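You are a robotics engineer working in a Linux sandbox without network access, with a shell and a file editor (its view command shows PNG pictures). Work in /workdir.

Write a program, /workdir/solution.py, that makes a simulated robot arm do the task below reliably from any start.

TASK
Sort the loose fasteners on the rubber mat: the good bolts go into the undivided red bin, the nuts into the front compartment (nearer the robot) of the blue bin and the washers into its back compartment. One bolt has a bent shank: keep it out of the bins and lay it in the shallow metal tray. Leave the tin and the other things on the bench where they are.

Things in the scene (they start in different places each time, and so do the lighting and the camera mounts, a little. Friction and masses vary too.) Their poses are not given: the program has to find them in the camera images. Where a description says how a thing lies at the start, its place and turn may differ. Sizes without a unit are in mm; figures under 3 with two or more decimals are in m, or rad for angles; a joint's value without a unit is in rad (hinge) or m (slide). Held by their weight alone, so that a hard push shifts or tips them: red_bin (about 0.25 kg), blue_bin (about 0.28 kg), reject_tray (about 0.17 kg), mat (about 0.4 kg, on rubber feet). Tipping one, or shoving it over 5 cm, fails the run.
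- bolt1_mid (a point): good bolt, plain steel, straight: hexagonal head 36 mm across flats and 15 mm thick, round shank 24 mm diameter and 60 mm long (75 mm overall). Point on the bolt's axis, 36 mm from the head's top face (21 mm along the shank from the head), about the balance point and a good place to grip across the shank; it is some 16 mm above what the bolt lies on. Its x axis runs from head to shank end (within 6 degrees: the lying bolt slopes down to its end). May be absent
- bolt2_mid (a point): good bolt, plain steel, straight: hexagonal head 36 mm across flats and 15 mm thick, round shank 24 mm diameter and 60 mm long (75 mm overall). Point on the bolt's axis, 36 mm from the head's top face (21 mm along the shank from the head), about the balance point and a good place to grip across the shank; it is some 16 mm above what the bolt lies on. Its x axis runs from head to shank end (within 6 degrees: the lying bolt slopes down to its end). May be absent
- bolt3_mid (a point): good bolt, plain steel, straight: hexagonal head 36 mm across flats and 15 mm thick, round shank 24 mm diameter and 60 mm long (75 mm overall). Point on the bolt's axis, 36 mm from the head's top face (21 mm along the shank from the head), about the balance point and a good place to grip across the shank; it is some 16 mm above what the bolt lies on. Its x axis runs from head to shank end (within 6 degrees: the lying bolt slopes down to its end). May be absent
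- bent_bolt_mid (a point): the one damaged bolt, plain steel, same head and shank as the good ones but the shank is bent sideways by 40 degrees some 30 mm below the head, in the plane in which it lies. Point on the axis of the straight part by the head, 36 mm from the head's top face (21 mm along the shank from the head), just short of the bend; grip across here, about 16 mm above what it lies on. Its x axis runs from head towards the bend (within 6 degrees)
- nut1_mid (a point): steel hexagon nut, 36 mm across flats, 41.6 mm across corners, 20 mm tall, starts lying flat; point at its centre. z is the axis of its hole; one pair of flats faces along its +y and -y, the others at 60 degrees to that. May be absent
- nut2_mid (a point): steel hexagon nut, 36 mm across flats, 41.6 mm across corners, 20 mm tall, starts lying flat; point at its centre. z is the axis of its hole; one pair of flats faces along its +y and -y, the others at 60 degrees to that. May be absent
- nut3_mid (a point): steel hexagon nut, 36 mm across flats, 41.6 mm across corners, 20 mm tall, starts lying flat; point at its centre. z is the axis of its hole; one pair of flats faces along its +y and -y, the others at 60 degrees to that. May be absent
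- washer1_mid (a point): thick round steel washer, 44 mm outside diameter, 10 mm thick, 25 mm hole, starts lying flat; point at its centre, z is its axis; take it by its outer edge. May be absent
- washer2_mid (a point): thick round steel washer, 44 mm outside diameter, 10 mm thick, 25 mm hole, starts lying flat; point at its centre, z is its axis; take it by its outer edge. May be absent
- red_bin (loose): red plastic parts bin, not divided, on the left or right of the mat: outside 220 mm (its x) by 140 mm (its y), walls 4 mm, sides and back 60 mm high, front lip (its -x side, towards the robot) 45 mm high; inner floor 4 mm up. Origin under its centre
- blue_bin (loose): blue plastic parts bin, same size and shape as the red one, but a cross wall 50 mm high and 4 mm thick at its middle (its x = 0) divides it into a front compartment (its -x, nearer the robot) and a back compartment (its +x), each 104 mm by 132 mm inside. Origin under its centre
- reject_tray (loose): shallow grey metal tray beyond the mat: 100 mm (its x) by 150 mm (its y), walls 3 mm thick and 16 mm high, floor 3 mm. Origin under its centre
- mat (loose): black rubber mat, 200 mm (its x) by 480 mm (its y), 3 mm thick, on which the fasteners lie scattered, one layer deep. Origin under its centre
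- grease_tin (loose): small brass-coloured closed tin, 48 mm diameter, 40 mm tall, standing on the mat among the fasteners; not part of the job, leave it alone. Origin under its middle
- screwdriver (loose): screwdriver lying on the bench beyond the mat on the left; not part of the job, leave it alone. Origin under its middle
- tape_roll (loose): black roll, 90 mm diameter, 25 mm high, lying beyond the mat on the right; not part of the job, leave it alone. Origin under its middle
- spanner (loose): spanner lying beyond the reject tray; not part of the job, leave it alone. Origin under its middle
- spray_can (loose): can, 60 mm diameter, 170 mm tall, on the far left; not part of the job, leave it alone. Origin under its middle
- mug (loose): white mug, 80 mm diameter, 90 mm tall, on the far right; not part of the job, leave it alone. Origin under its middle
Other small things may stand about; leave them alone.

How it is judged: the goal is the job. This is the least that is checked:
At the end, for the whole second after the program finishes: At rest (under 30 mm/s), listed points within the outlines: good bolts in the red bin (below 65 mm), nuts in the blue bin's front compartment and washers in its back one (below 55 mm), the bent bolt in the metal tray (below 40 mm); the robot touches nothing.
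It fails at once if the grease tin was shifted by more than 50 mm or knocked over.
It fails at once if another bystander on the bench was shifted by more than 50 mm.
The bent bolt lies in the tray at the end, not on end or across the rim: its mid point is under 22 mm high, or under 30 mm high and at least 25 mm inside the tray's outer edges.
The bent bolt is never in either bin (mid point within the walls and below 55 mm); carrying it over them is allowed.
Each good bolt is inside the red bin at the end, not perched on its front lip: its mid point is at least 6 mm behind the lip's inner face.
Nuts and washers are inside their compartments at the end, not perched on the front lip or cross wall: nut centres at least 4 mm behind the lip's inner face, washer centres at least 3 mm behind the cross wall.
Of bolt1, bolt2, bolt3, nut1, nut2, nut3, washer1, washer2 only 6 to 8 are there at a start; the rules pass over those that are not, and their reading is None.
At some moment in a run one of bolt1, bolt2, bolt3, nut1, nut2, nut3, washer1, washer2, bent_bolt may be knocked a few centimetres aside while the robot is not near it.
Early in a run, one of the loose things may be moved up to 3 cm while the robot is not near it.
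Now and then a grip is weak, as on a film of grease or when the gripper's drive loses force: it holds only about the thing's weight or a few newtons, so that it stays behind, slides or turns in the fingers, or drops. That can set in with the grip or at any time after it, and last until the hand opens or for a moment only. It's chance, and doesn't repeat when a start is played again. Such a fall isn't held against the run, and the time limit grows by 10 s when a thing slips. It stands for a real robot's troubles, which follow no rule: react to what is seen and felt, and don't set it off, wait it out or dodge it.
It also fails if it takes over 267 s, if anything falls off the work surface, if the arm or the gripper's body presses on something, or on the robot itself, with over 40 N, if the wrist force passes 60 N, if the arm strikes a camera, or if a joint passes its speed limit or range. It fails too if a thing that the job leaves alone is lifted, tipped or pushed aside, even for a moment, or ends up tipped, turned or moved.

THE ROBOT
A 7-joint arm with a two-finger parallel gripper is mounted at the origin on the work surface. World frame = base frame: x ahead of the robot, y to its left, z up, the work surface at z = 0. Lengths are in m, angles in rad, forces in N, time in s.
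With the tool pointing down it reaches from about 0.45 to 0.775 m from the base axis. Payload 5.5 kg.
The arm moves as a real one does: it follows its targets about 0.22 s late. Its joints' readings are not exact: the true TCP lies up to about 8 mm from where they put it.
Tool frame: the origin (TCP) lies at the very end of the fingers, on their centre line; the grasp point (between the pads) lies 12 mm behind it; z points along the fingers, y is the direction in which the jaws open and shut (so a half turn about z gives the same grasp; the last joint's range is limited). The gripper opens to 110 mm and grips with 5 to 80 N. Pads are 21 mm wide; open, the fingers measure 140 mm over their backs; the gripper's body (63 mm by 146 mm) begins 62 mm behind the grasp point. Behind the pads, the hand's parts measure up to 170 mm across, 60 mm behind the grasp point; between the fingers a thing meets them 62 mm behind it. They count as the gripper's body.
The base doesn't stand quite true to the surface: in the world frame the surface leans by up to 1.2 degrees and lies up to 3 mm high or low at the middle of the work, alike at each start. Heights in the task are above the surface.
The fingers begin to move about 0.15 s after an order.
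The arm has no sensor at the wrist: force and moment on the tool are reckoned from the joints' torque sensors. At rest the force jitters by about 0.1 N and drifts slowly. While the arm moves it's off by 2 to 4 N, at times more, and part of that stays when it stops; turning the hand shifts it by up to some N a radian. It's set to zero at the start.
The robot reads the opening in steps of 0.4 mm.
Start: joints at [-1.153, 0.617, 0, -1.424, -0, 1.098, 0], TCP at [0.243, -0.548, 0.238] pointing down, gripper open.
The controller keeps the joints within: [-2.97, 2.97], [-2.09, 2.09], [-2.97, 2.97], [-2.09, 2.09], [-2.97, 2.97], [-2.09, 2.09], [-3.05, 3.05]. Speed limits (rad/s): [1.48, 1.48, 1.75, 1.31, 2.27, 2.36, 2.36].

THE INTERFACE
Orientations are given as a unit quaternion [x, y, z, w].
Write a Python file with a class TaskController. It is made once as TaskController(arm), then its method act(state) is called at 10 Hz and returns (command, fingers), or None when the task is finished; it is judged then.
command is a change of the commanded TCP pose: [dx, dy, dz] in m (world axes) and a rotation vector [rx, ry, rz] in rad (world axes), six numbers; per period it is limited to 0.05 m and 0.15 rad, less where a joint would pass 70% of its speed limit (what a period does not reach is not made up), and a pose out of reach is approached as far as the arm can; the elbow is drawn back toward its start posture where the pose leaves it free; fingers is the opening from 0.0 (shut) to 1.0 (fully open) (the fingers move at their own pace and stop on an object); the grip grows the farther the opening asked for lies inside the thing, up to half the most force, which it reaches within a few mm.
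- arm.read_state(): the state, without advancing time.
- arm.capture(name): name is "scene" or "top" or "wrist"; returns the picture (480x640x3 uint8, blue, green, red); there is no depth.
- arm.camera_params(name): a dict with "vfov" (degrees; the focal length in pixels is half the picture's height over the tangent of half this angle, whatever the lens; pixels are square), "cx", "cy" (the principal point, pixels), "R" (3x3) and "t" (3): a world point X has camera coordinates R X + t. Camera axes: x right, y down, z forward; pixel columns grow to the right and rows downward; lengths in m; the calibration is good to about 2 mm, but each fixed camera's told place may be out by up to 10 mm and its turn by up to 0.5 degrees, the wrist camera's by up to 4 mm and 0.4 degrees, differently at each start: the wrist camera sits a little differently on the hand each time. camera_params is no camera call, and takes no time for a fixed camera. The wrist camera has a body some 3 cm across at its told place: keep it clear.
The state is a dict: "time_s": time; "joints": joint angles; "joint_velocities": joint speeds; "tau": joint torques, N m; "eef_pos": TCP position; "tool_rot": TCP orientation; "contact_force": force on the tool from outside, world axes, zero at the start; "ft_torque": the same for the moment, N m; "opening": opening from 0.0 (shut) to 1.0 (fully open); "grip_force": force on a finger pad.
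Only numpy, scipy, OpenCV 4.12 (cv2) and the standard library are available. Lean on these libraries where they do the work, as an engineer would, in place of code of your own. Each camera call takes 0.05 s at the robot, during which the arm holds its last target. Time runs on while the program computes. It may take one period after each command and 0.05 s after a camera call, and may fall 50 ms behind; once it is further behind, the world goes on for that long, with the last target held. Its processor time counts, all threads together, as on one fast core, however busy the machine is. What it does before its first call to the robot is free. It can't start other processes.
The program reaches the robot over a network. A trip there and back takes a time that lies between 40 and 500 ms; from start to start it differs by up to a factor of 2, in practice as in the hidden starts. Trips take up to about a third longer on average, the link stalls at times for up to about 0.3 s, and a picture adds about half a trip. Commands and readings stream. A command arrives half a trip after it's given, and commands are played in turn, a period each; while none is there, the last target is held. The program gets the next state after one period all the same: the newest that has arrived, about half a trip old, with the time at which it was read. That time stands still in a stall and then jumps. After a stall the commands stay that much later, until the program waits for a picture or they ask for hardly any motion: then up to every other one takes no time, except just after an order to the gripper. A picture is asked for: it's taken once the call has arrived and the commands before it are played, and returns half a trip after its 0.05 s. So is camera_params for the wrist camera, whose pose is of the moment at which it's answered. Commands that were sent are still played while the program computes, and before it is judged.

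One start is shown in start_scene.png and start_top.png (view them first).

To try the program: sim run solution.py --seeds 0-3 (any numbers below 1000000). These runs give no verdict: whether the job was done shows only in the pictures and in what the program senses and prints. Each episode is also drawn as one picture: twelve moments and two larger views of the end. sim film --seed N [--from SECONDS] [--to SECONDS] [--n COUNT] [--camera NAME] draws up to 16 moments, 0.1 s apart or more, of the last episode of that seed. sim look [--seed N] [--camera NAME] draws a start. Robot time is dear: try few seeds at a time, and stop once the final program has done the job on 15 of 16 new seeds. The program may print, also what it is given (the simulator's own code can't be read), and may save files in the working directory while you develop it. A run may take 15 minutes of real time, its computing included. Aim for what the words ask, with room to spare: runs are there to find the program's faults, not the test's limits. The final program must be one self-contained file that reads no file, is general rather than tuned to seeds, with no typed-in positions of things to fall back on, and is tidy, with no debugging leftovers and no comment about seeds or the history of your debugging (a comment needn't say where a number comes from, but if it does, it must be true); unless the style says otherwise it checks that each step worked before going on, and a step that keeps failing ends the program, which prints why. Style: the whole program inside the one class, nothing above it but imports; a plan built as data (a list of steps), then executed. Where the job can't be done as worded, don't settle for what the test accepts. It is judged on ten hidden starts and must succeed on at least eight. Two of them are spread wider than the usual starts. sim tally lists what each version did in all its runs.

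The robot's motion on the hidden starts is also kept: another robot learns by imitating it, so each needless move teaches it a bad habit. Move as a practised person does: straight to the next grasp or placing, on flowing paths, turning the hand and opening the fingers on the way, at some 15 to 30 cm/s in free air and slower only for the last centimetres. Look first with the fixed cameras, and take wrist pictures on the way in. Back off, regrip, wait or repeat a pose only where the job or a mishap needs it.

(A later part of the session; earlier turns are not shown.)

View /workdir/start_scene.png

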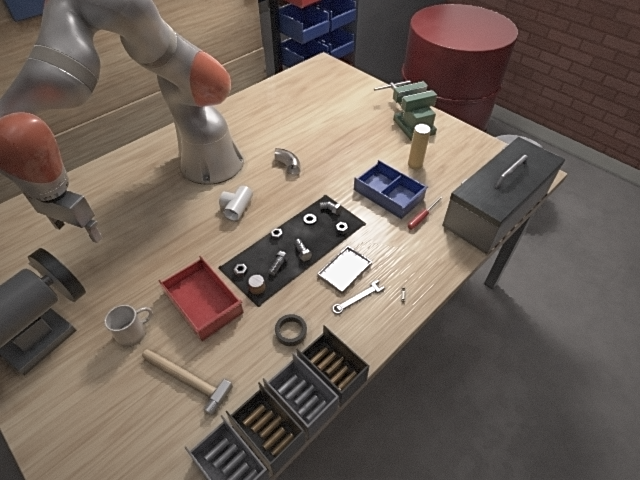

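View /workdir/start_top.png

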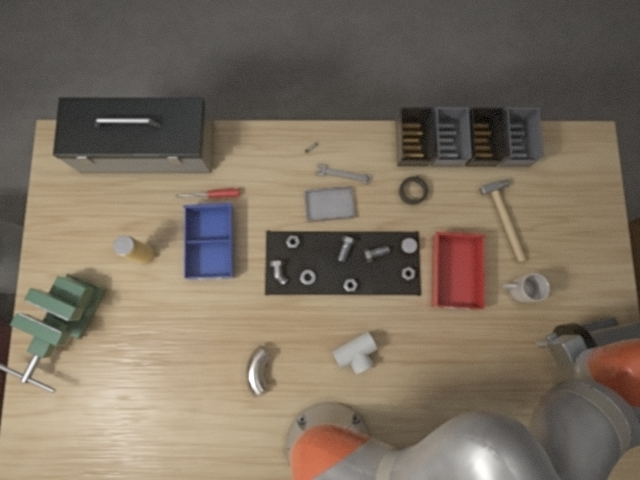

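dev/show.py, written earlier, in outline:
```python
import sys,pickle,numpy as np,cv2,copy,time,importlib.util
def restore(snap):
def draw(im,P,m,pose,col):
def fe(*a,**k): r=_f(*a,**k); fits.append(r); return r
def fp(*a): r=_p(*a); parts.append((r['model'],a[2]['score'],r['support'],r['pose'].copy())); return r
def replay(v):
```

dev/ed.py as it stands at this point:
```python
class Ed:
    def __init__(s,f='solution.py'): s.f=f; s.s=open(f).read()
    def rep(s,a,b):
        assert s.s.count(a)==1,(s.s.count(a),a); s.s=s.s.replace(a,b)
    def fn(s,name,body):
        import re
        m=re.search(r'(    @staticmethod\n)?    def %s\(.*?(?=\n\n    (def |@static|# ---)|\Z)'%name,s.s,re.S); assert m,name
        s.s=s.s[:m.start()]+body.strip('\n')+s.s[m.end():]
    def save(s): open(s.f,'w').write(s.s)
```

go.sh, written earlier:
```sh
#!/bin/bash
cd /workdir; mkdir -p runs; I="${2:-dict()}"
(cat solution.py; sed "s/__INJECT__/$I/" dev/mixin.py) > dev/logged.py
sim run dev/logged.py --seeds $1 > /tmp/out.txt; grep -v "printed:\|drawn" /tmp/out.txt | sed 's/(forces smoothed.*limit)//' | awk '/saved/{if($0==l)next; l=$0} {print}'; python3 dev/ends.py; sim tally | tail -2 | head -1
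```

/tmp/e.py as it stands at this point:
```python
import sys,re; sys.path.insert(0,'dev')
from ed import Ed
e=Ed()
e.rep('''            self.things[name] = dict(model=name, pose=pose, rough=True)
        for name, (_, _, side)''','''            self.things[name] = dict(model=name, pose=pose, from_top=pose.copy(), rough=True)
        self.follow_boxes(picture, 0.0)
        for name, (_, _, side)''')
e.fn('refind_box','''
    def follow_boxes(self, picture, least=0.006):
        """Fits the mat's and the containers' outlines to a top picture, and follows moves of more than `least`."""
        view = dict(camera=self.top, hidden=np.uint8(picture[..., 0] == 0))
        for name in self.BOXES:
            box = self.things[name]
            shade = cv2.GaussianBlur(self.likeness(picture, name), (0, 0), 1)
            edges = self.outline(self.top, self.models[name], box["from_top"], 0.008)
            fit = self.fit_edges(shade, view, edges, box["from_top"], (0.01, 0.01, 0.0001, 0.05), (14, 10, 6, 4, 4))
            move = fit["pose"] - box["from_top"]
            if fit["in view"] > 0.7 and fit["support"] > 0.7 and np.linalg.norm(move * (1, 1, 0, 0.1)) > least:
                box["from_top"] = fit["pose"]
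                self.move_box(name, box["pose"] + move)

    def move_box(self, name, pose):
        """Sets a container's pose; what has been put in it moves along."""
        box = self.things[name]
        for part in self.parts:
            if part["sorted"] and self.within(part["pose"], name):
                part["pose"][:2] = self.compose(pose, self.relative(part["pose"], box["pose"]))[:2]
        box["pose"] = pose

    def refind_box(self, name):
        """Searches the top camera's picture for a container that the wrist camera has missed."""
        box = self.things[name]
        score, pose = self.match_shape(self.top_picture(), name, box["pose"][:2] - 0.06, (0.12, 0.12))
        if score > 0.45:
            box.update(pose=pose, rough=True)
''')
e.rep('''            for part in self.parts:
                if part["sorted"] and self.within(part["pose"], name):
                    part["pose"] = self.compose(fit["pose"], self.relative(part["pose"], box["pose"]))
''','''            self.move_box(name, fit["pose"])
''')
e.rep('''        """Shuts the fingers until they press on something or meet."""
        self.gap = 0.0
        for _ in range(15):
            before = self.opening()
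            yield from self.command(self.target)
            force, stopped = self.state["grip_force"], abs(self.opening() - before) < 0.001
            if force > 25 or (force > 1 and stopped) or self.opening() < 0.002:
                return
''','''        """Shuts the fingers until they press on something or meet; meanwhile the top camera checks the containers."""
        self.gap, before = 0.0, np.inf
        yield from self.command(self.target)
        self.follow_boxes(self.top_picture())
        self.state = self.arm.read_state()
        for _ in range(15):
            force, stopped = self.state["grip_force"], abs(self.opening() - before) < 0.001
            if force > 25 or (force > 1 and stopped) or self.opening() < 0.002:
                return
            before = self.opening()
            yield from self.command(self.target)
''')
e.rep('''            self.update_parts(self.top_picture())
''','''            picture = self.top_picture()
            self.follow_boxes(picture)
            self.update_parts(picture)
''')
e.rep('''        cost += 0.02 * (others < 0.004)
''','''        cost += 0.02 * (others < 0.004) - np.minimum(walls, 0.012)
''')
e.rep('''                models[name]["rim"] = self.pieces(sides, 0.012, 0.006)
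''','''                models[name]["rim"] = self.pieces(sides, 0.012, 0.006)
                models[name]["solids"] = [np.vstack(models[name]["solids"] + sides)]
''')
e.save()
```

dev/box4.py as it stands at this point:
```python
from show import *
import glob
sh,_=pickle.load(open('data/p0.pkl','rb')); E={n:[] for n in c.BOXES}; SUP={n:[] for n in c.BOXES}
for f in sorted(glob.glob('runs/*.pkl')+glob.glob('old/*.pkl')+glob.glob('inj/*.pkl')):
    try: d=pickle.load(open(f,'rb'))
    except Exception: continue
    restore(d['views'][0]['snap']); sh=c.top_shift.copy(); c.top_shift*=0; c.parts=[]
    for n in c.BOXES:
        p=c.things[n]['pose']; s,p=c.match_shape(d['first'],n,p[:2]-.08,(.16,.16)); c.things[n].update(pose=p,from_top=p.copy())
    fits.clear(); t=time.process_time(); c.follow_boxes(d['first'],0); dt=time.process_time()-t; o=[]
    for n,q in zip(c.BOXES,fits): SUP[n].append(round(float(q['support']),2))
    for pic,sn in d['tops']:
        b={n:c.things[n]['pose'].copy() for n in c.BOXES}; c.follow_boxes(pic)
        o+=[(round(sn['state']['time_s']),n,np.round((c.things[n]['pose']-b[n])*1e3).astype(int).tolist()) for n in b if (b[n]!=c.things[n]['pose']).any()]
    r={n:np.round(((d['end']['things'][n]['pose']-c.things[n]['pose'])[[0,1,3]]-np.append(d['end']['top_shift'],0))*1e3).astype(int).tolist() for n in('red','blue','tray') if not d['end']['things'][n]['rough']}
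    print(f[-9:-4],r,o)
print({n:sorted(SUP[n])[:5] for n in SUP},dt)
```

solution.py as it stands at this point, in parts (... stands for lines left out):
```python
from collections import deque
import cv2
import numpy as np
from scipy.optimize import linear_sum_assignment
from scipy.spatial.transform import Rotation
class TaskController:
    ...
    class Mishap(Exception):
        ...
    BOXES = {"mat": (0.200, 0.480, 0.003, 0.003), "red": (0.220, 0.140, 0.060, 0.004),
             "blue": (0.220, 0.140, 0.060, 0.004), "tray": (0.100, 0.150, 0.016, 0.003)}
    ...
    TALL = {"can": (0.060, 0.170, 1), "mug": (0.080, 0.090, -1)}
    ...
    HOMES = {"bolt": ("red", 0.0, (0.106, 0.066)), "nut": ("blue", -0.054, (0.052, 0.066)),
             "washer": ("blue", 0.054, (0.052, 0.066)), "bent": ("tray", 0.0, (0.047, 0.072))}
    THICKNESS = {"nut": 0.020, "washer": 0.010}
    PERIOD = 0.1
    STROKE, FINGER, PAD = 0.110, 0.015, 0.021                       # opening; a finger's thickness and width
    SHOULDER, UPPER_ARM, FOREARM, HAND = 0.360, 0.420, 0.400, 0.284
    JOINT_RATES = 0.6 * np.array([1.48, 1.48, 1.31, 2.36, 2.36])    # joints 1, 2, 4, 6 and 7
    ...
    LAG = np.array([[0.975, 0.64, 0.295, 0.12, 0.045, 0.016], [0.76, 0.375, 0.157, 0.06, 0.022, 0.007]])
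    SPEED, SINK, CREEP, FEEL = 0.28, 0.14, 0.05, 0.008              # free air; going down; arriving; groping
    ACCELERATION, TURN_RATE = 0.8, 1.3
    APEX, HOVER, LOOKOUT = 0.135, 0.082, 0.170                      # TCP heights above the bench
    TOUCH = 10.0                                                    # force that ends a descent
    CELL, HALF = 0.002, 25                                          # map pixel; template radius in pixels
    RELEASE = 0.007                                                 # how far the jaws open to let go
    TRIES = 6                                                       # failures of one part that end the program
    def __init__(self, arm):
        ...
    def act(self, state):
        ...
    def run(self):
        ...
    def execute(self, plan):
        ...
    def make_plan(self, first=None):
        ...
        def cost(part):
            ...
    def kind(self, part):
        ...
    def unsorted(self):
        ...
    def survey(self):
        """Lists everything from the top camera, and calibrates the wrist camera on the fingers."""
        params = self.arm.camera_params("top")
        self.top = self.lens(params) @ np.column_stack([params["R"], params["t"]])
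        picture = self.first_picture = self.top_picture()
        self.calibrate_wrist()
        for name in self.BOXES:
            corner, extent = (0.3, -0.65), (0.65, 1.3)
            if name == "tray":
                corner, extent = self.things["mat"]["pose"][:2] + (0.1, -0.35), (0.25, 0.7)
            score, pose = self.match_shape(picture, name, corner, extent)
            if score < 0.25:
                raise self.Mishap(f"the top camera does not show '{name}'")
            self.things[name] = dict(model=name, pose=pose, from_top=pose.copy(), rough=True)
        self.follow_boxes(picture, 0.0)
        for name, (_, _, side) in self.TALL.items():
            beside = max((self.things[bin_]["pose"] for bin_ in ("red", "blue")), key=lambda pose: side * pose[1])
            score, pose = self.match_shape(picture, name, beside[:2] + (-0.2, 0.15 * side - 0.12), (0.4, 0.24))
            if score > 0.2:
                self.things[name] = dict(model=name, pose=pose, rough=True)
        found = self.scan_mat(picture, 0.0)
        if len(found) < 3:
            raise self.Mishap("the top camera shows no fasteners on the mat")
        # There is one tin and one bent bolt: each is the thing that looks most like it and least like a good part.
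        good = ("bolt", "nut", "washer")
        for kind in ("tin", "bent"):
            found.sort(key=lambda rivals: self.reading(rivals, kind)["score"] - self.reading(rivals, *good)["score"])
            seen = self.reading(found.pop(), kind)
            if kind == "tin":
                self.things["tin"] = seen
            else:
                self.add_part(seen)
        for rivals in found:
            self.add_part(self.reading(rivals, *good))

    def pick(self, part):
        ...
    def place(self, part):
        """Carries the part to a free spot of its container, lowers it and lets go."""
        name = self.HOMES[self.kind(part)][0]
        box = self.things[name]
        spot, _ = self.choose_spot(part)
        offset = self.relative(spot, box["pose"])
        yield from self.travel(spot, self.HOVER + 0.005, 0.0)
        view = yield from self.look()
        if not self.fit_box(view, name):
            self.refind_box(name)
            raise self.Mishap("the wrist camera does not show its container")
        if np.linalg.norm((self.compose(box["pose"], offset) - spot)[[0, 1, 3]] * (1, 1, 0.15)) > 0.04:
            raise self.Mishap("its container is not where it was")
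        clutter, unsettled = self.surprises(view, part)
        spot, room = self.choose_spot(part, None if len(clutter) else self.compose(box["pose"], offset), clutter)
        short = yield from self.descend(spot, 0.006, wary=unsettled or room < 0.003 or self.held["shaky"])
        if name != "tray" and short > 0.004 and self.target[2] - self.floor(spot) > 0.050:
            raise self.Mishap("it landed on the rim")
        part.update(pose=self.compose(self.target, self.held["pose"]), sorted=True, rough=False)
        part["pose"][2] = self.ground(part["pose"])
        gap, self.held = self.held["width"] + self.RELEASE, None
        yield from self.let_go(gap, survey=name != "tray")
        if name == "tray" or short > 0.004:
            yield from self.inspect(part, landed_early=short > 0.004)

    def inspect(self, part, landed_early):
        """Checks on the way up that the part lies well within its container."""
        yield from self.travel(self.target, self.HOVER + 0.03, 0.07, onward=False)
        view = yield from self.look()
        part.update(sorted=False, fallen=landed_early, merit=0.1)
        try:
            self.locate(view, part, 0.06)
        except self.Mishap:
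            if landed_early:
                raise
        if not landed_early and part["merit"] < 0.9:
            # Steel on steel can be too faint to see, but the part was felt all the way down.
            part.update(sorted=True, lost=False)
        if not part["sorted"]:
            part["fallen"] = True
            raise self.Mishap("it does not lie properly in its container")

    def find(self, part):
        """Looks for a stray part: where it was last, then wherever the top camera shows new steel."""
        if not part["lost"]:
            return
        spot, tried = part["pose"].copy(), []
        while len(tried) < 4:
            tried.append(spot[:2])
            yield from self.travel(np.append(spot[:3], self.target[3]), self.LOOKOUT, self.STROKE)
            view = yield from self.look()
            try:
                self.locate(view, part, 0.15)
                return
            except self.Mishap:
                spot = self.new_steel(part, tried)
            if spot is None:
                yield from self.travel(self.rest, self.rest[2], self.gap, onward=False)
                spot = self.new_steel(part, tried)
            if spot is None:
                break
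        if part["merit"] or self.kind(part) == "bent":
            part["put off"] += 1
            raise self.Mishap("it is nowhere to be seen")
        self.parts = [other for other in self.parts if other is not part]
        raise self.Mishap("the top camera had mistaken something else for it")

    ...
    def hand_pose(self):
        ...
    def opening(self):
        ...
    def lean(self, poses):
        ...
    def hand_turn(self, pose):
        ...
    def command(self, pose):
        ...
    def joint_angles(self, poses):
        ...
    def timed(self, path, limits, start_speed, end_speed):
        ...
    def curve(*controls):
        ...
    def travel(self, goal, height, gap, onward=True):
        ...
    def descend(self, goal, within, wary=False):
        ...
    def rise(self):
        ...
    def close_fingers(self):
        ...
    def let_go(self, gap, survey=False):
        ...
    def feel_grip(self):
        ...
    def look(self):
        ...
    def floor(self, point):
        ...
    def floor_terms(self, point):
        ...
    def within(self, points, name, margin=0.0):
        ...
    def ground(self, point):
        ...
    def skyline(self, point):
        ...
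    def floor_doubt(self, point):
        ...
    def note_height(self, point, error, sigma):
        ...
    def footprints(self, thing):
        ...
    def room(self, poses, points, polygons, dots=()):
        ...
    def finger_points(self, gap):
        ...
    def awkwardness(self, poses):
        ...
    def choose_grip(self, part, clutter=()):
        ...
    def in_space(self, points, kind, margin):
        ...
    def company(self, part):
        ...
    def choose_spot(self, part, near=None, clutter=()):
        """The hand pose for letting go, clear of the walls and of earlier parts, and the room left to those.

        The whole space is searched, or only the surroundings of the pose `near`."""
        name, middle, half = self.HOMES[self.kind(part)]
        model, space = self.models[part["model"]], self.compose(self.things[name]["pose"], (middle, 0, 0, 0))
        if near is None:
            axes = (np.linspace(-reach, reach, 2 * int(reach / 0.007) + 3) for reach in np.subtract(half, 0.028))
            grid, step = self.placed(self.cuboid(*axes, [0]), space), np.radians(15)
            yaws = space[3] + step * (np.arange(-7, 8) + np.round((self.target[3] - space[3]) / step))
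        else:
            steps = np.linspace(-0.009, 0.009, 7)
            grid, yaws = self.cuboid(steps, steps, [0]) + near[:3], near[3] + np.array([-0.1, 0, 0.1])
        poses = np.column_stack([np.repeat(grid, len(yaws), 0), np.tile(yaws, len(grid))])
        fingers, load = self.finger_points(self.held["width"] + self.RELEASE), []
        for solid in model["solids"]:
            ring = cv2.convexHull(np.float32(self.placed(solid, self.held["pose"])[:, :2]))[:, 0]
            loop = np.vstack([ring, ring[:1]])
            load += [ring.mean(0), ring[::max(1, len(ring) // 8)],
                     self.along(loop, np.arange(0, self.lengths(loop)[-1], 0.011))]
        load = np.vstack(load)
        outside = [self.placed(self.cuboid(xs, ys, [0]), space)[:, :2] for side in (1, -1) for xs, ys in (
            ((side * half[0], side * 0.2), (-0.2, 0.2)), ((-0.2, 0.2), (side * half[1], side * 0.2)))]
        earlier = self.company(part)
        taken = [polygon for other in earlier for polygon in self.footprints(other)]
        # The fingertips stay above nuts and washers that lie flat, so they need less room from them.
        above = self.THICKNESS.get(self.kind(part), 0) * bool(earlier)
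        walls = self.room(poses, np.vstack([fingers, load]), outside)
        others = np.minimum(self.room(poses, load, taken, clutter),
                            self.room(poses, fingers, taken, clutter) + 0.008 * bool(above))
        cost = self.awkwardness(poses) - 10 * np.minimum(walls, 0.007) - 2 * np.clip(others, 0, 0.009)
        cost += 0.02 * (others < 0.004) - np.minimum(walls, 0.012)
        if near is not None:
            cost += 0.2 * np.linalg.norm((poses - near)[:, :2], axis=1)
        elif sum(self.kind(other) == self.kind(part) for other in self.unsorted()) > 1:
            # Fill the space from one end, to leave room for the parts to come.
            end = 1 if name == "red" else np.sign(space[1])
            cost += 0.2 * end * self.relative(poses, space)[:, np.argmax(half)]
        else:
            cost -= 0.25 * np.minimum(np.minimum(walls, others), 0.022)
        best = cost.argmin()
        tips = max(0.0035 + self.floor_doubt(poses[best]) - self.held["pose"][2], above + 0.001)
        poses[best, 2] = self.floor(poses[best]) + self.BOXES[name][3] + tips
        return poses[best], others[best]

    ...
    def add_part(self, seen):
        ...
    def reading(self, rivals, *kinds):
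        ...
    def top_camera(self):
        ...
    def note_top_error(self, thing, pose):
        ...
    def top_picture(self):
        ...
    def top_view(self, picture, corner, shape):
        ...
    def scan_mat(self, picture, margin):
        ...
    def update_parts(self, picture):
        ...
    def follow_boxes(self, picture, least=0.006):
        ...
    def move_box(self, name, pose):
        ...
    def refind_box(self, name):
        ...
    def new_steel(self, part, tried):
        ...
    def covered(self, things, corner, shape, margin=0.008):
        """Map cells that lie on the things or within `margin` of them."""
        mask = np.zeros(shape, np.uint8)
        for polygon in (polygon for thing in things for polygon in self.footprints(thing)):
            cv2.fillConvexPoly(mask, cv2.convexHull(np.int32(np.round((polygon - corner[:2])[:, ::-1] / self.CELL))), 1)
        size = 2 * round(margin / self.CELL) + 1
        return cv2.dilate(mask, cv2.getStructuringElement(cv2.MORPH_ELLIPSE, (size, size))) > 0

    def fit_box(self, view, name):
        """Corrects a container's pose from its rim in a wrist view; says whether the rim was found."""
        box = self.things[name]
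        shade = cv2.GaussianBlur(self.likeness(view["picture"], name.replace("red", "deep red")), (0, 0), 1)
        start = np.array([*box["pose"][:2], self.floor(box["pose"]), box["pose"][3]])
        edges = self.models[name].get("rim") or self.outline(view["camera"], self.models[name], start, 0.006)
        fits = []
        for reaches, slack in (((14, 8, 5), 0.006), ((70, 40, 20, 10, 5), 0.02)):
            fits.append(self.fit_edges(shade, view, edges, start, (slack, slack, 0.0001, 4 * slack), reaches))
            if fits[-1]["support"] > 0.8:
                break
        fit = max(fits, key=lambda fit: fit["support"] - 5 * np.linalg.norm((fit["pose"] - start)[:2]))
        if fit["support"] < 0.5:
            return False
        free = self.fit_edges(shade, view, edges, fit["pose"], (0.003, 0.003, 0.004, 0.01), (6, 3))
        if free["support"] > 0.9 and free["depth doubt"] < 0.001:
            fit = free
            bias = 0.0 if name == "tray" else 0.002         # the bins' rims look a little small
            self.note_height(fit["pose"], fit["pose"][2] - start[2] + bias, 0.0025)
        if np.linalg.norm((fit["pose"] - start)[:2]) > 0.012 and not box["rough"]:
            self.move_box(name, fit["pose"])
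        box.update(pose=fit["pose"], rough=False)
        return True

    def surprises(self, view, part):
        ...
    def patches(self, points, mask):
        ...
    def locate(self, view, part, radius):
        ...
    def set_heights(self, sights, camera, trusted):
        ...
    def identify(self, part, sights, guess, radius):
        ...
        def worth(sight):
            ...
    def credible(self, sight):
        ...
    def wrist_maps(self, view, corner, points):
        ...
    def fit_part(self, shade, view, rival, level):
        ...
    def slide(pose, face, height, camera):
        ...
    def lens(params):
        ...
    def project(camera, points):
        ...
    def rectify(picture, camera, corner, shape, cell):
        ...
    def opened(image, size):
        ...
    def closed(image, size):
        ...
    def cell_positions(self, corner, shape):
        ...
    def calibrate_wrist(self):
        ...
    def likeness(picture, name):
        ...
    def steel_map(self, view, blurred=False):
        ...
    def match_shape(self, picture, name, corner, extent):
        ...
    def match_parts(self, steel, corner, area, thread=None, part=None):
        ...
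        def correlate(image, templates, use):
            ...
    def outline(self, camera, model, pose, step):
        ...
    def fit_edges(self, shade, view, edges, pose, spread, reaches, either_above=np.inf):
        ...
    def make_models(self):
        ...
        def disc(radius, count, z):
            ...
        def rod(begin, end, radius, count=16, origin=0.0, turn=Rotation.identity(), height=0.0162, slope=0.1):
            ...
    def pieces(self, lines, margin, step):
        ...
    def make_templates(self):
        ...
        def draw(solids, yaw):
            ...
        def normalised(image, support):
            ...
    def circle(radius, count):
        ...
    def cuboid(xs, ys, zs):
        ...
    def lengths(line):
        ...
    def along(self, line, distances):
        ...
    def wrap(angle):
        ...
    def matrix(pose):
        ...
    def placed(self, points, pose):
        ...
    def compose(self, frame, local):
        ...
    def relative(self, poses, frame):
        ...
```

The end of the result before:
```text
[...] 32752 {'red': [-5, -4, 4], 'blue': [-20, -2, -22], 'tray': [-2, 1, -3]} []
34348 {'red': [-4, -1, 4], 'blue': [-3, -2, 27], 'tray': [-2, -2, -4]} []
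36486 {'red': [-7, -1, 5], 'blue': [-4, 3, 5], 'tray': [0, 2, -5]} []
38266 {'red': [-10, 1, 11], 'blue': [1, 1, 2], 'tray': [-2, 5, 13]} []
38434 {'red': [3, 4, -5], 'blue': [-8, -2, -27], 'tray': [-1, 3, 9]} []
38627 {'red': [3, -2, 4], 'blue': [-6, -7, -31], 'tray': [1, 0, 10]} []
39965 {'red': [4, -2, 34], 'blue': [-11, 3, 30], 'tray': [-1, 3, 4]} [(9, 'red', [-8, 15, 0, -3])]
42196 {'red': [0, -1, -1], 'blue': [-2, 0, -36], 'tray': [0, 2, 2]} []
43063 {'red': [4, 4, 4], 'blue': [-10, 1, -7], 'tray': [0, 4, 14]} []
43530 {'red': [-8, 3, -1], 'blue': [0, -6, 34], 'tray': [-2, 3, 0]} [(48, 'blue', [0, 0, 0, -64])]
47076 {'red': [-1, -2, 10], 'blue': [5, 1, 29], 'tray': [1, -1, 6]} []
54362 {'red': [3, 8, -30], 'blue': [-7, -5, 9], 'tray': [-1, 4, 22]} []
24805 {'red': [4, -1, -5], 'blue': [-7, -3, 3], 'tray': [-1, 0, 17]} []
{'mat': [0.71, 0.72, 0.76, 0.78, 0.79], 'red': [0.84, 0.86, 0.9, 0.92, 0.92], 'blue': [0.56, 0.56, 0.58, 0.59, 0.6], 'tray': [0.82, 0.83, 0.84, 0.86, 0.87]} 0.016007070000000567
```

```bash
cd /workdir && export OPENBLAS_NUM_THREADS=1; cat > dev/box5.py <<'E'
from show import *
import glob
A=[]
for f in sorted(glob.glob('old/*.pkl'))[:8]:
    d=pickle.load(open(f,'rb')); restore(d['end']); row=[]
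    for n in ('red','blue'):
        p=c.things[n]['pose']; P=c.top_camera(); u=c.project(P,np.array([[*p[:2],.03]]))[0]; im=d['first']; L=cv2.cvtColor(np.uint8(255*c.likeness(im,n)),cv2.COLOR_GRAY2BGR)
        for x in (im,L):
            x=cv2.resize(cv2.getRectSubPix(x,(80,100),tuple(map(float,u))),None,fx=3,fy=3,interpolation=cv2.INTER_CUBIC)
            for q in c.project(P,c.placed(c.outline(P,c.models[n],p,.01)[0],p)): cv2.circle(x,tuple(np.int32((q-u+(39.5,49.5))*3+1)),1,(0,255,0),-1)
            A.append(x)
sheet(A,n=8)
E
python3 dev/box5.py
```

View /workdir/pics/a.png

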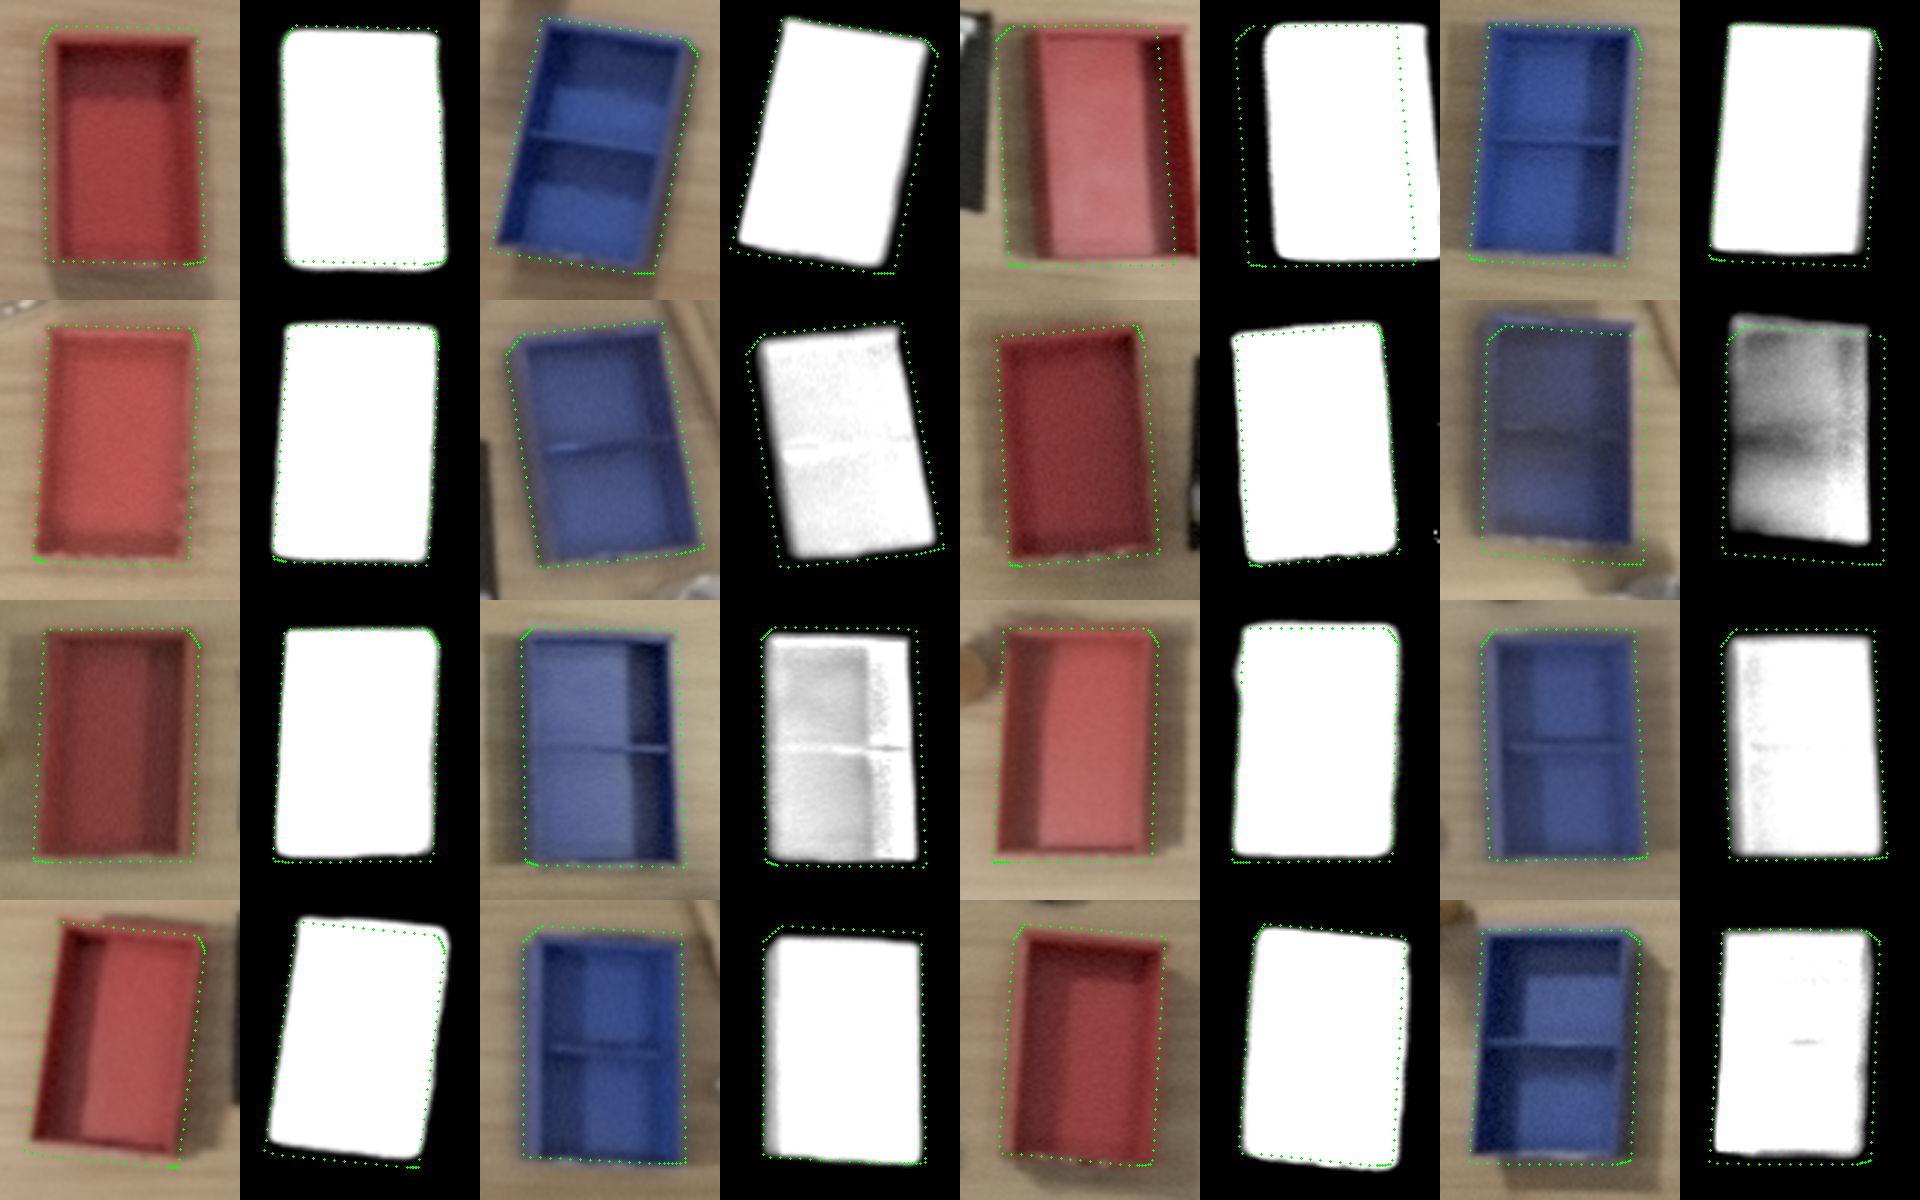

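```bash
cd /workdir && export OPENBLAS_NUM_THREADS=1; cat > /tmp/e.py <<'E'
import sys,re; sys.path.insert(0,'dev')
from ed import Ed
e=Ed()
e.rep('''                models[name]["solids"] = [np.vstack(models[name]["solids"] + sides)]
''','')
e.rep('''        view = dict(camera=self.top, hidden=np.uint8(picture[..., 0] == 0))
''','''        view = dict(picture=picture, camera=self.top, hidden=np.uint8(picture[..., 0] == 0))
''')
e.rep('''            shade = cv2.GaussianBlur(self.likeness(picture, name), (0, 0), 1)
            edges = self.outline(self.top, self.models[name], box["from_top"], 0.008)
''','''            shade, edges = self.rim(view, name, box["from_top"])
''')
e.rep('''        shade = cv2.GaussianBlur(self.likeness(view["picture"], name.replace("red", "deep red")), (0, 0), 1)
''','')
e.rep('''        edges = self.models[name].get("rim") or self.outline(view["camera"], self.models[name], start, 0.006)
''','''        shade, edges = self.rim(view, name, start)
''')
e.rep('''    def fit_box(''','''    def rim(self, view, name, pose):
        """A view's map of a box's colour, and the edges of the box that bound that colour."""
        shade = cv2.GaussianBlur(self.likeness(view["picture"], "deep red" if name == "red" else name), (0, 0), 1)
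        return shade, self.models[name].get("rim") or self.outline(view["camera"], self.models[name], pose, 0.006)

    def fit_box(''')
e.save()
E
python3 /tmp/e.py; python3 dev/box4.py
```

```text
27743 {'red': [1, -9, 34], 'blue': [-9, 3, -1], 'tray': [-8, 4, 98]} [(63, 'red', [-1, 5, 0, -43])]
35749 {'red': [-9, -3, -20], 'blue': [-1, 2, 11], 'tray': [2, 4, 12]} []
36208 {'red': [-13, 5, -1], 'blue': [0, 0, 7], 'tray': [-4, 3, 26]} []
36216 {'red': [-4, 0, -2], 'blue': [2, -6, 11]} []
37779 {'red': [-6, 3, 9], 'blue': [6, 2, 1], 'tray': [-1, 2, 22]} []
38004 {'red': [-8, 4, 14], 'blue': [9, 0, 7], 'tray': [1, 1, 24]} [(89, 'red', [-10, 12, 0, -8])]
52952 {'red': [-9, 2, 7], 'blue': [0, -3, 3], 'tray': [-1, 1, 24]} []
10274 {'red': [2, -2, -2], 'blue': [-3, 2, -6], 'tray': [0, 1, 3]} []
10590 {'red': [-11, 41, -15], 'blue': [-6, -2, 2], 'tray': [-3, 0, 7]} []
25531 {'red': [-6, 0, -8], 'blue': [-2, -5, -4], 'tray': [-1, -1, -2]} []
32752 {'red': [-6, -2, -7], 'blue': [1, -2, -21], 'tray': [-3, 1, -1]} [(62, 'blue', [-20, -9, 0, -2])]
34348 {'red': [-7, 3, -11], 'blue': [-3, -8, -1], 'tray': [-2, -2, -4]} [(30, 'red', [-1, -9, 0, -10])]
36486 {'red': [-8, 5, 4], 'blue': [-1, -6, 23], 'tray': [0, 2, -5]} []
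38266 {'red': [-12, 6, 9], 'blue': [3, -4, 21], 'tray': [-2, 5, 13]} [(22, 'blue', [-3, 9, 0, -9])]
38434 {'red': [4, 2, -5], 'blue': [-6, 2, -5], 'tray': [-1, 3, 8]} []
38627 {'red': [1, -9, 12], 'blue': [-5, -1, 11], 'tray': [1, -1, 10]} []
39965 {'red': [0, -6, 33], 'blue': [-11, 5, 13], 'tray': [-1, 3, 10]} [(9, 'red', [-9, 16, 0, -2])]
42196 {'red': [2, -1, 8], 'blue': [2, -5, -9], 'tray': [0, 2, 1]} []
43063 {'red': [6, 2, -5], 'blue': [-3, 5, 9], 'tray': [-1, 4, 13]} []
43530 {'red': [-11, 6, -10], 'blue': [2, -16, 43], 'tray': [-2, 3, 2]} [(48, 'mat', [-2, 8, 0, 15])]
47076 {'red': [-5, -1, -2], 'blue': [7, -9, 7], 'tray': [1, -1, 6]} []
54362 {'red': [2, 4, 8], 'blue': [-4, 3, 8], 'tray': [-1, 4, 22]} [(63, 'red', [0, 5, 0, -47])]
24805 {'red': [9, -9, -4], 'blue': [-3, -1, 4], 'tray': [-1, 0, 19]} []
{'mat': [0.71, 0.71, 0.76, 0.78, 0.78], 'red': [0.64, 0.7, 0.76, 0.76, 0.77], 'blue': [0.69, 0.72, 0.84, 0.86, 0.87], 'tray': [0.83, 0.83, 0.83, 0.87, 0.87]} 0.016323449999999795
```

```bash
cd /workdir && export OPENBLAS_NUM_THREADS=1; cat > /tmp/e.py <<'E'
import sys,re; sys.path.insert(0,'dev')
from ed import Ed
e=Ed()
a=e.s.index('    def rim('); b=e.s.index('    def fit_box'); e.s=e.s[:a]+e.s[b:]
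e.rep('''        shade, edges = self.rim(view, name, start)
''','''        shade = cv2.GaussianBlur(self.likeness(view["picture"], "deep red" if name == "red" else name), (0, 0), 1)
        edges = self.models[name].get("rim") or self.outline(view["camera"], self.models[name], start, 0.006)
''')
e.fn('follow_boxes','''
    def follow_boxes(self, picture, least=0.01):
        """Fits the mat's and the containers' outlines to a top picture, and follows moves of more than `least`."""
        view = dict(camera=self.top, hidden=np.uint8(picture[..., 0] == 0))
        for name in self.BOXES:
            box, model = self.things[name], self.models[name]
            shade = cv2.GaussianBlur(self.likeness(picture, name), (0, 0), 1)
            # The blue bin's outer walls mirror the bench and lose their colour.
            edges = model["rim"] if name == "blue" else self.outline(self.top, model, box["from_top"], 0.008)
            fit = self.fit_edges(shade, view, edges, box["from_top"], (0.01, 0.01, 0.0001, 0.05), (14, 10, 6, 4, 4))
            move = fit["pose"] - box["from_top"]
            if fit["in view"] > 0.75 and fit["support"] > 0.65 and np.linalg.norm(move * (1, 1, 0, 0.1)) > least:
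                box["from_top"] = fit["pose"]
                self.move_box(name, box["pose"] + move)
''')
e.save()
E
python3 /tmp/e.py; python3 dev/box4.py; python3 dev/surv2.py | cut -c1-100; mv runs/*.pkl old/;  dev/go.sh 16,79,77
```

View /workdir/pics/ends.png

```text
27743 {'red': [0, -3, -2], 'blue': [-9, 3, -1], 'tray': [-8, 4, 96]} []
35749 {'red': [-8, 1, -6], 'blue': [-1, 2, 11], 'tray': [2, 4, 15]} []
36208 {'red': [-13, 0, 4], 'blue': [0, 0, 7], 'tray': [-4, 3, 21]} []
36216 {'red': [-6, -2, -2], 'blue': [2, -6, 11]} []
37779 {'red': [-5, -2, 10], 'blue': [6, 2, 1], 'tray': [-1, 2, 23]} []
38004 {'red': [-6, -2, 14], 'blue': [9, 0, 7], 'tray': [1, 1, 29]} [(89, 'red', [-10, 12, 0, 4])]
52952 {'red': [-10, 0, 6], 'blue': [0, -3, 3], 'tray': [-1, 1, 22]} []
10274 {'red': [2, 1, -7], 'blue': [-3, 2, -6], 'tray': [0, 1, 3]} []
10590 {'red': [-11, -1, 0], 'blue': [-6, -2, 2], 'tray': [-3, 0, 3]} [(27, 'red', [1, 30, 0, 2])]
25531 {'red': [-7, -2, -2], 'blue': [-2, -5, -4], 'tray': [-1, -1, -3]} []
32752 {'red': [-7, -4, 0], 'blue': [1, -2, -21], 'tray': [-2, 1, -3]} [(62, 'blue', [-20, -9, 0, -2])]
34348 {'red': [-7, -1, -1], 'blue': [-3, -8, -1], 'tray': [-2, -2, -4]} []
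36486 {'red': [-9, -1, 7], 'blue': [-1, -6, 23], 'tray': [0, 2, -5]} []
38266 {'red': [-12, 2, 8], 'blue': [3, -8, 64], 'tray': [-2, 5, 13]} []
38434 {'red': [1, 4, -4], 'blue': [-6, 2, -5], 'tray': [-1, 3, 9]} []
38627 {'red': [0, -2, 6], 'blue': [-5, -1, 11], 'tray': [1, 0, 10]} []
39965 {'red': [1, -2, 42], 'blue': [-11, 5, 13], 'tray': [-1, 3, 4]} [(9, 'red', [-8, 15, 0, -7])]
42196 {'red': [0, -1, 1], 'blue': [2, -5, -9], 'tray': [0, 2, 2]} []
43063 {'red': [1, 4, 7], 'blue': [-3, 5, 9], 'tray': [0, 4, 14]} []
43530 {'red': [-11, 3, -5], 'blue': [2, -16, 43], 'tray': [-2, 3, 0]} []
47076 {'red': [-2, -2, 7], 'blue': [7, -9, 7], 'tray': [1, -1, 6]} []
54362 {'red': [2, 8, -18], 'blue': [-4, 3, 8], 'tray': [-1, 4, 22]} []
24805 {'red': [0, -1, -2], 'blue': [-3, -1, 4], 'tray': [-1, 0, 17]} []
{'mat': [0.71, 0.72, 0.76, 0.78, 0.79], 'red': [0.76, 0.76, 0.86, 0.86, 0.86], 'blue': [0.69, 0.72, 0.84, 0.86, 0.87], 'tray': [0.82, 0.83, 0.84, 0.86, 0.87]} 0.018052229999999447
BAD 66 {'bent': 1, 'washer': 3, 'nut': 2, 'bolt': 3}
[(0.45, 3), (0.45, 53), (0.45, 72), (0.45, 84), (0.46, 31), (0.46, 61), (0.46, 70), (0.46, 72), (0.4
[(0.036, 96), (0.061, 79), (0.068, 10), (0.071, 42), (0.074, 34), (0.077, 37), (0.083, 81), (0.086, 
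seed 16: ran (61.28 s, 0.98 s of it while the program computed)
  peaks : {'wrist_N': 25.64, 'joint_speed': 0.5}
    saved /workdir/runs/r_10590.pkl
      wary at 19.7
    24.9 s, place nut: the wrist camera does not show it.
    Done: 8 parts sorted.
seed 79: ran (116.33 s, 1.59 s of it while the program computed)
  peaks : {'wrist_N': 11.7, 'joint_speed': 0.56}
    saved /workdir/runs/r_40532.pkl
      wary at 34.6
    39.5 s, place nut: the wrist camera does not show it.
    44.7 s, find nut: it is nowhere to be seen.
      wary at 51.5
    60.6 s, place bolt: it slipped from the fingers.
      wary at 60.9
      wary at 68.4
    87.2 s, find nut: it is nowhere to be seen.
    96.2 s, find nut: it is nowhere to be seen.
    105.5 s, find nut: it is nowhere to be seen.
    114.7 s, find nut: it is nowhere to be seen.
    Stopped: the steps for this nut failed 6 times.
seed 77: ran (79.63 s, 1.59 s of it while the program computed)
  peaks : {'wrist_N': 21.39, 'joint_speed': 0.55}
    saved /workdir/runs/r_43283.pkl
    13.2 s, place bolt: it slipped from the fingers.
      wary at 33.4
    71.1 s, pick bent: the wrist camera does not show it.
    Done: 9 parts sorted.
3 run
version 17, dev/logged.py: 3 runs, on seeds 16,77,79; peak wrist force 26 N, highest fall 4 mm, largest shift of a thing to be left alone 0 mm
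```

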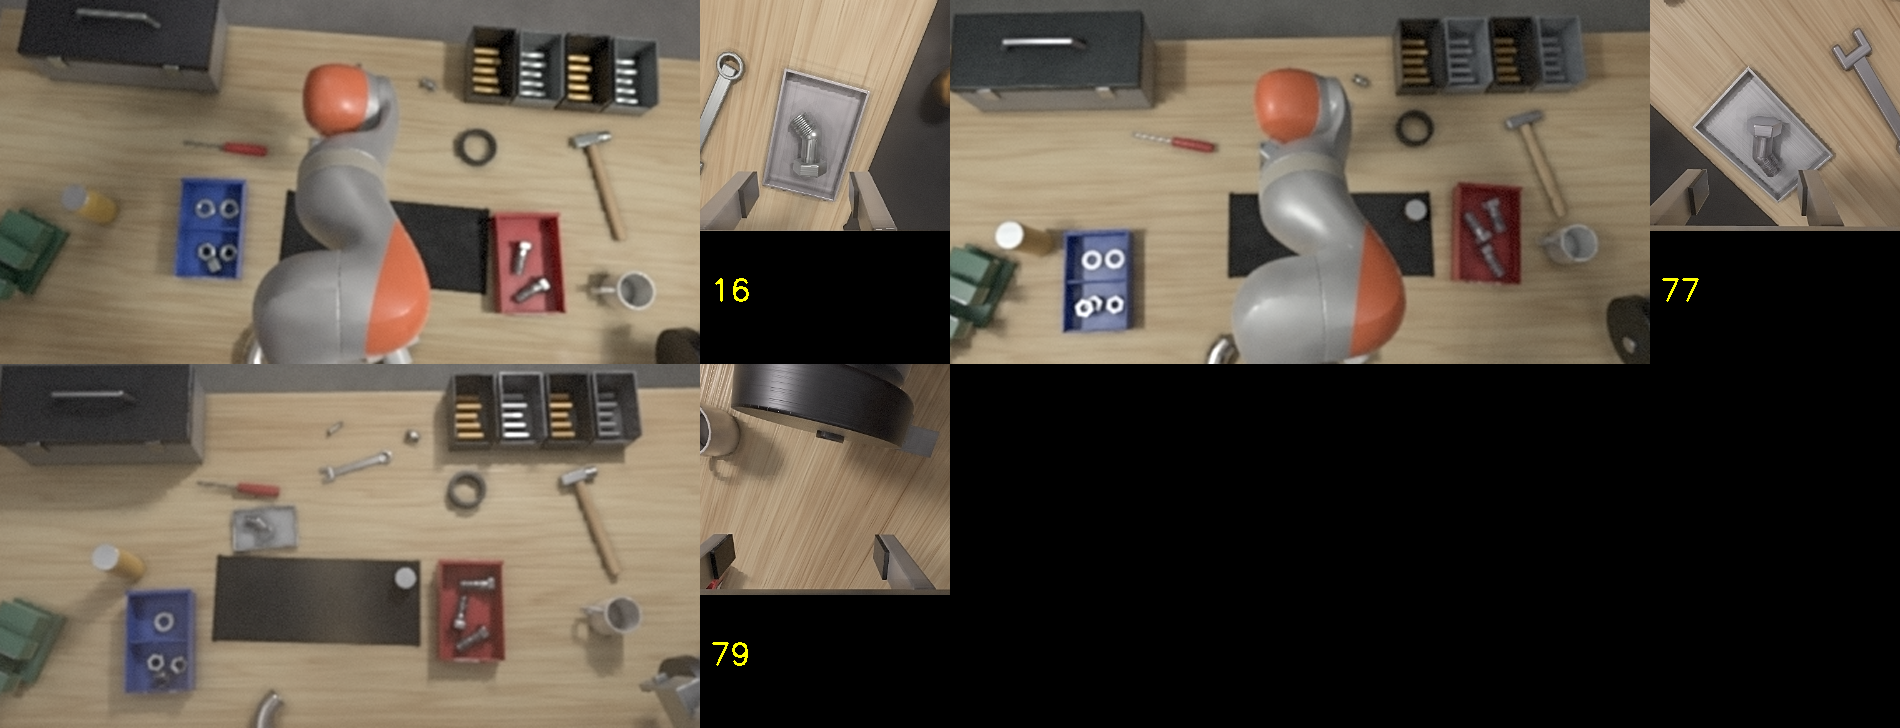

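```bash
cd /workdir && export OPENBLAS_NUM_THREADS=1; cat > /tmp/e.py <<'E'
import sys,re; sys.path.insert(0,'dev')
from ed import Ed
e=Ed()
e.rep('''        cost += 0.02 * (others < 0.004) - np.minimum(walls, 0.012)
''','''        cost += 0.02 * (others < 0.004) - np.minimum(walls, 0.011) * (self.kind(part) != "nut")    # nuts need the space
''')
e.rep('''        part["pose"][2] = self.ground(part["pose"])
        gap, self.held''','''        part["pose"][2] = self.ground(part["pose"]) + short
        gap, self.held''')
e.rep('''        if name == "tray" or short > 0.004:
''','''        if name == "tray":
''')
e.rep('"""Checks on the way up that the part lies well within its container."""','"""Checks on the way up that the part lies well within the tray, whose low rim it could lie across."""')
e.rep('"it does not lie properly in its container"','"it does not lie properly in the tray"')
e.rep('''        if part["merit"] or self.kind(part) == "bent":
''','''        if part["fallen"] and self.kind(part) != "bent" and self.in_space(part["pose"], self.kind(part), -0.01):
            # It fell into its own bin and shows nowhere else, so it lies askew among the others.
            part.update(sorted=True, lost=False, pose=part["pose"] + (0, 0, 0.01, 0))
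            return
        if part["merit"] or self.kind(part) == "bent":
''')
e.save()
E
python3 /tmp/e.py; cat > dev/pack.py <<'E'
from show import *
import glob,collections
rng=np.random.default_rng(0); R=collections.defaultdict(list); W=collections.defaultdict(list)
for f in sorted(glob.glob('old/*.pkl')+glob.glob('runs/*.pkl')):
  d=pickle.load(open(f,'rb'))
  for rep in range(3):
    restore(d['end']); m=c.things['mat']['pose']
    for kind,n,w in (('nut',3,.0355),('bolt',3,.0232),('washer',2,.0432)):
        c.parts=[]
        for k in range(n): c.add_part(dict(model=kind,pose=np.array([m[0]+rng.uniform(-.07,.07),m[1]-.2+.13*k+rng.uniform(0,.1),.008,rng.uniform(-3,3)]),rough=False))
        c.target=np.array([.5,0,.1,rng.uniform(-1.5,1.5)]); n_=c.HOMES[kind][0]
        for k,p in enumerate(c.parts):
            g=c.choose_grip(p); c.target=g['pose']; c.held=dict(part=p,width=w,pose=c.relative(p['pose'],c.target))
            s,r=c.choose_spot(p); c.target=s; s,r=c.choose_spot(p,s); c.target=s; R[kind,k].append(r*1e3)
            p.update(pose=c.compose(s,c.held['pose']),sorted=True); p['pose'][:2]+=rng.normal(0,.001,2)
            W[kind,k].append(max(mm for mm in range(-10,30) if c.in_space(np.vstack(c.footprints(p)+[c.placed(c.finger_points(w+.007)@np.eye(2,3),s)[:,:2]]),kind,-mm*1e-3).all()))
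for k in R: print(k,'room',np.percentile(R[k],[0,5,20,50]).round(1),'walls',np.percentile(W[k],[0,5,50]))
E
python3 dev/pack.py
```

```text
('nut', 0) room [100. 100. 100. 100.] walls [6.  6.8 8. ]
('nut', 1) room [ 8.9  9.1  9.3 10.2] walls [6. 6. 8.]
('nut', 2) room [-22.2  -7.2  -1.3  10.5] walls [4.  5.8 8. ]
('bolt', 0) room [100. 100. 100. 100.] walls [ 9. 10. 13.]
('bolt', 1) room [ 8.3  9.1  9.4 10.2] walls [10. 11. 15.]
('bolt', 2) room [-15.7   5.3   9.1  13.2] walls [ 7.  8. 14.]
('washer', 0) room [100. 100. 100. 100.] walls [ 9. 10. 11.]
('washer', 1) room [ 6.2  8.3 12.3 13.1] walls [10. 10. 11.]
```

```bash
cd /workdir && export OPENBLAS_NUM_THREADS=1; cat > /tmp/e.py <<'E'
import sys,re; sys.path.insert(0,'dev')
from ed import Ed
e=Ed()
e.rep('''            # Fill the space from one end, to leave room for the parts to come.
            end = 1 if name == "red" else np.sign(space[1])
            cost += 0.2 * end * self.relative(poses, space)[:, np.argmax(half)]
''','''            # Fill the space from one end, or its corners, to leave room for the parts to come.
            local = self.relative(poses, space)
            if name == "red":
                cost += 0.2 * local[:, 0]
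            elif earlier:
                cost -= 0.3 * np.abs(local[:, 0]) + 0.3 * np.minimum(others, 0.03)
            else:
                cost += 0.4 * np.sign(space[1]) * local[:, 1]
''')
e.save()
E
python3 /tmp/e.py; python3 dev/pack.py | head -3
```

```text
('nut', 0) room [100. 100. 100. 100.] walls [6.  6.8 8. ]
('nut', 1) room [13.  17.4 21.6 24. ] walls [6. 6. 8.]
('nut', 2) room [ 4.1  5.9  9.1 10.5] walls [4.  5.8 8. ]
```

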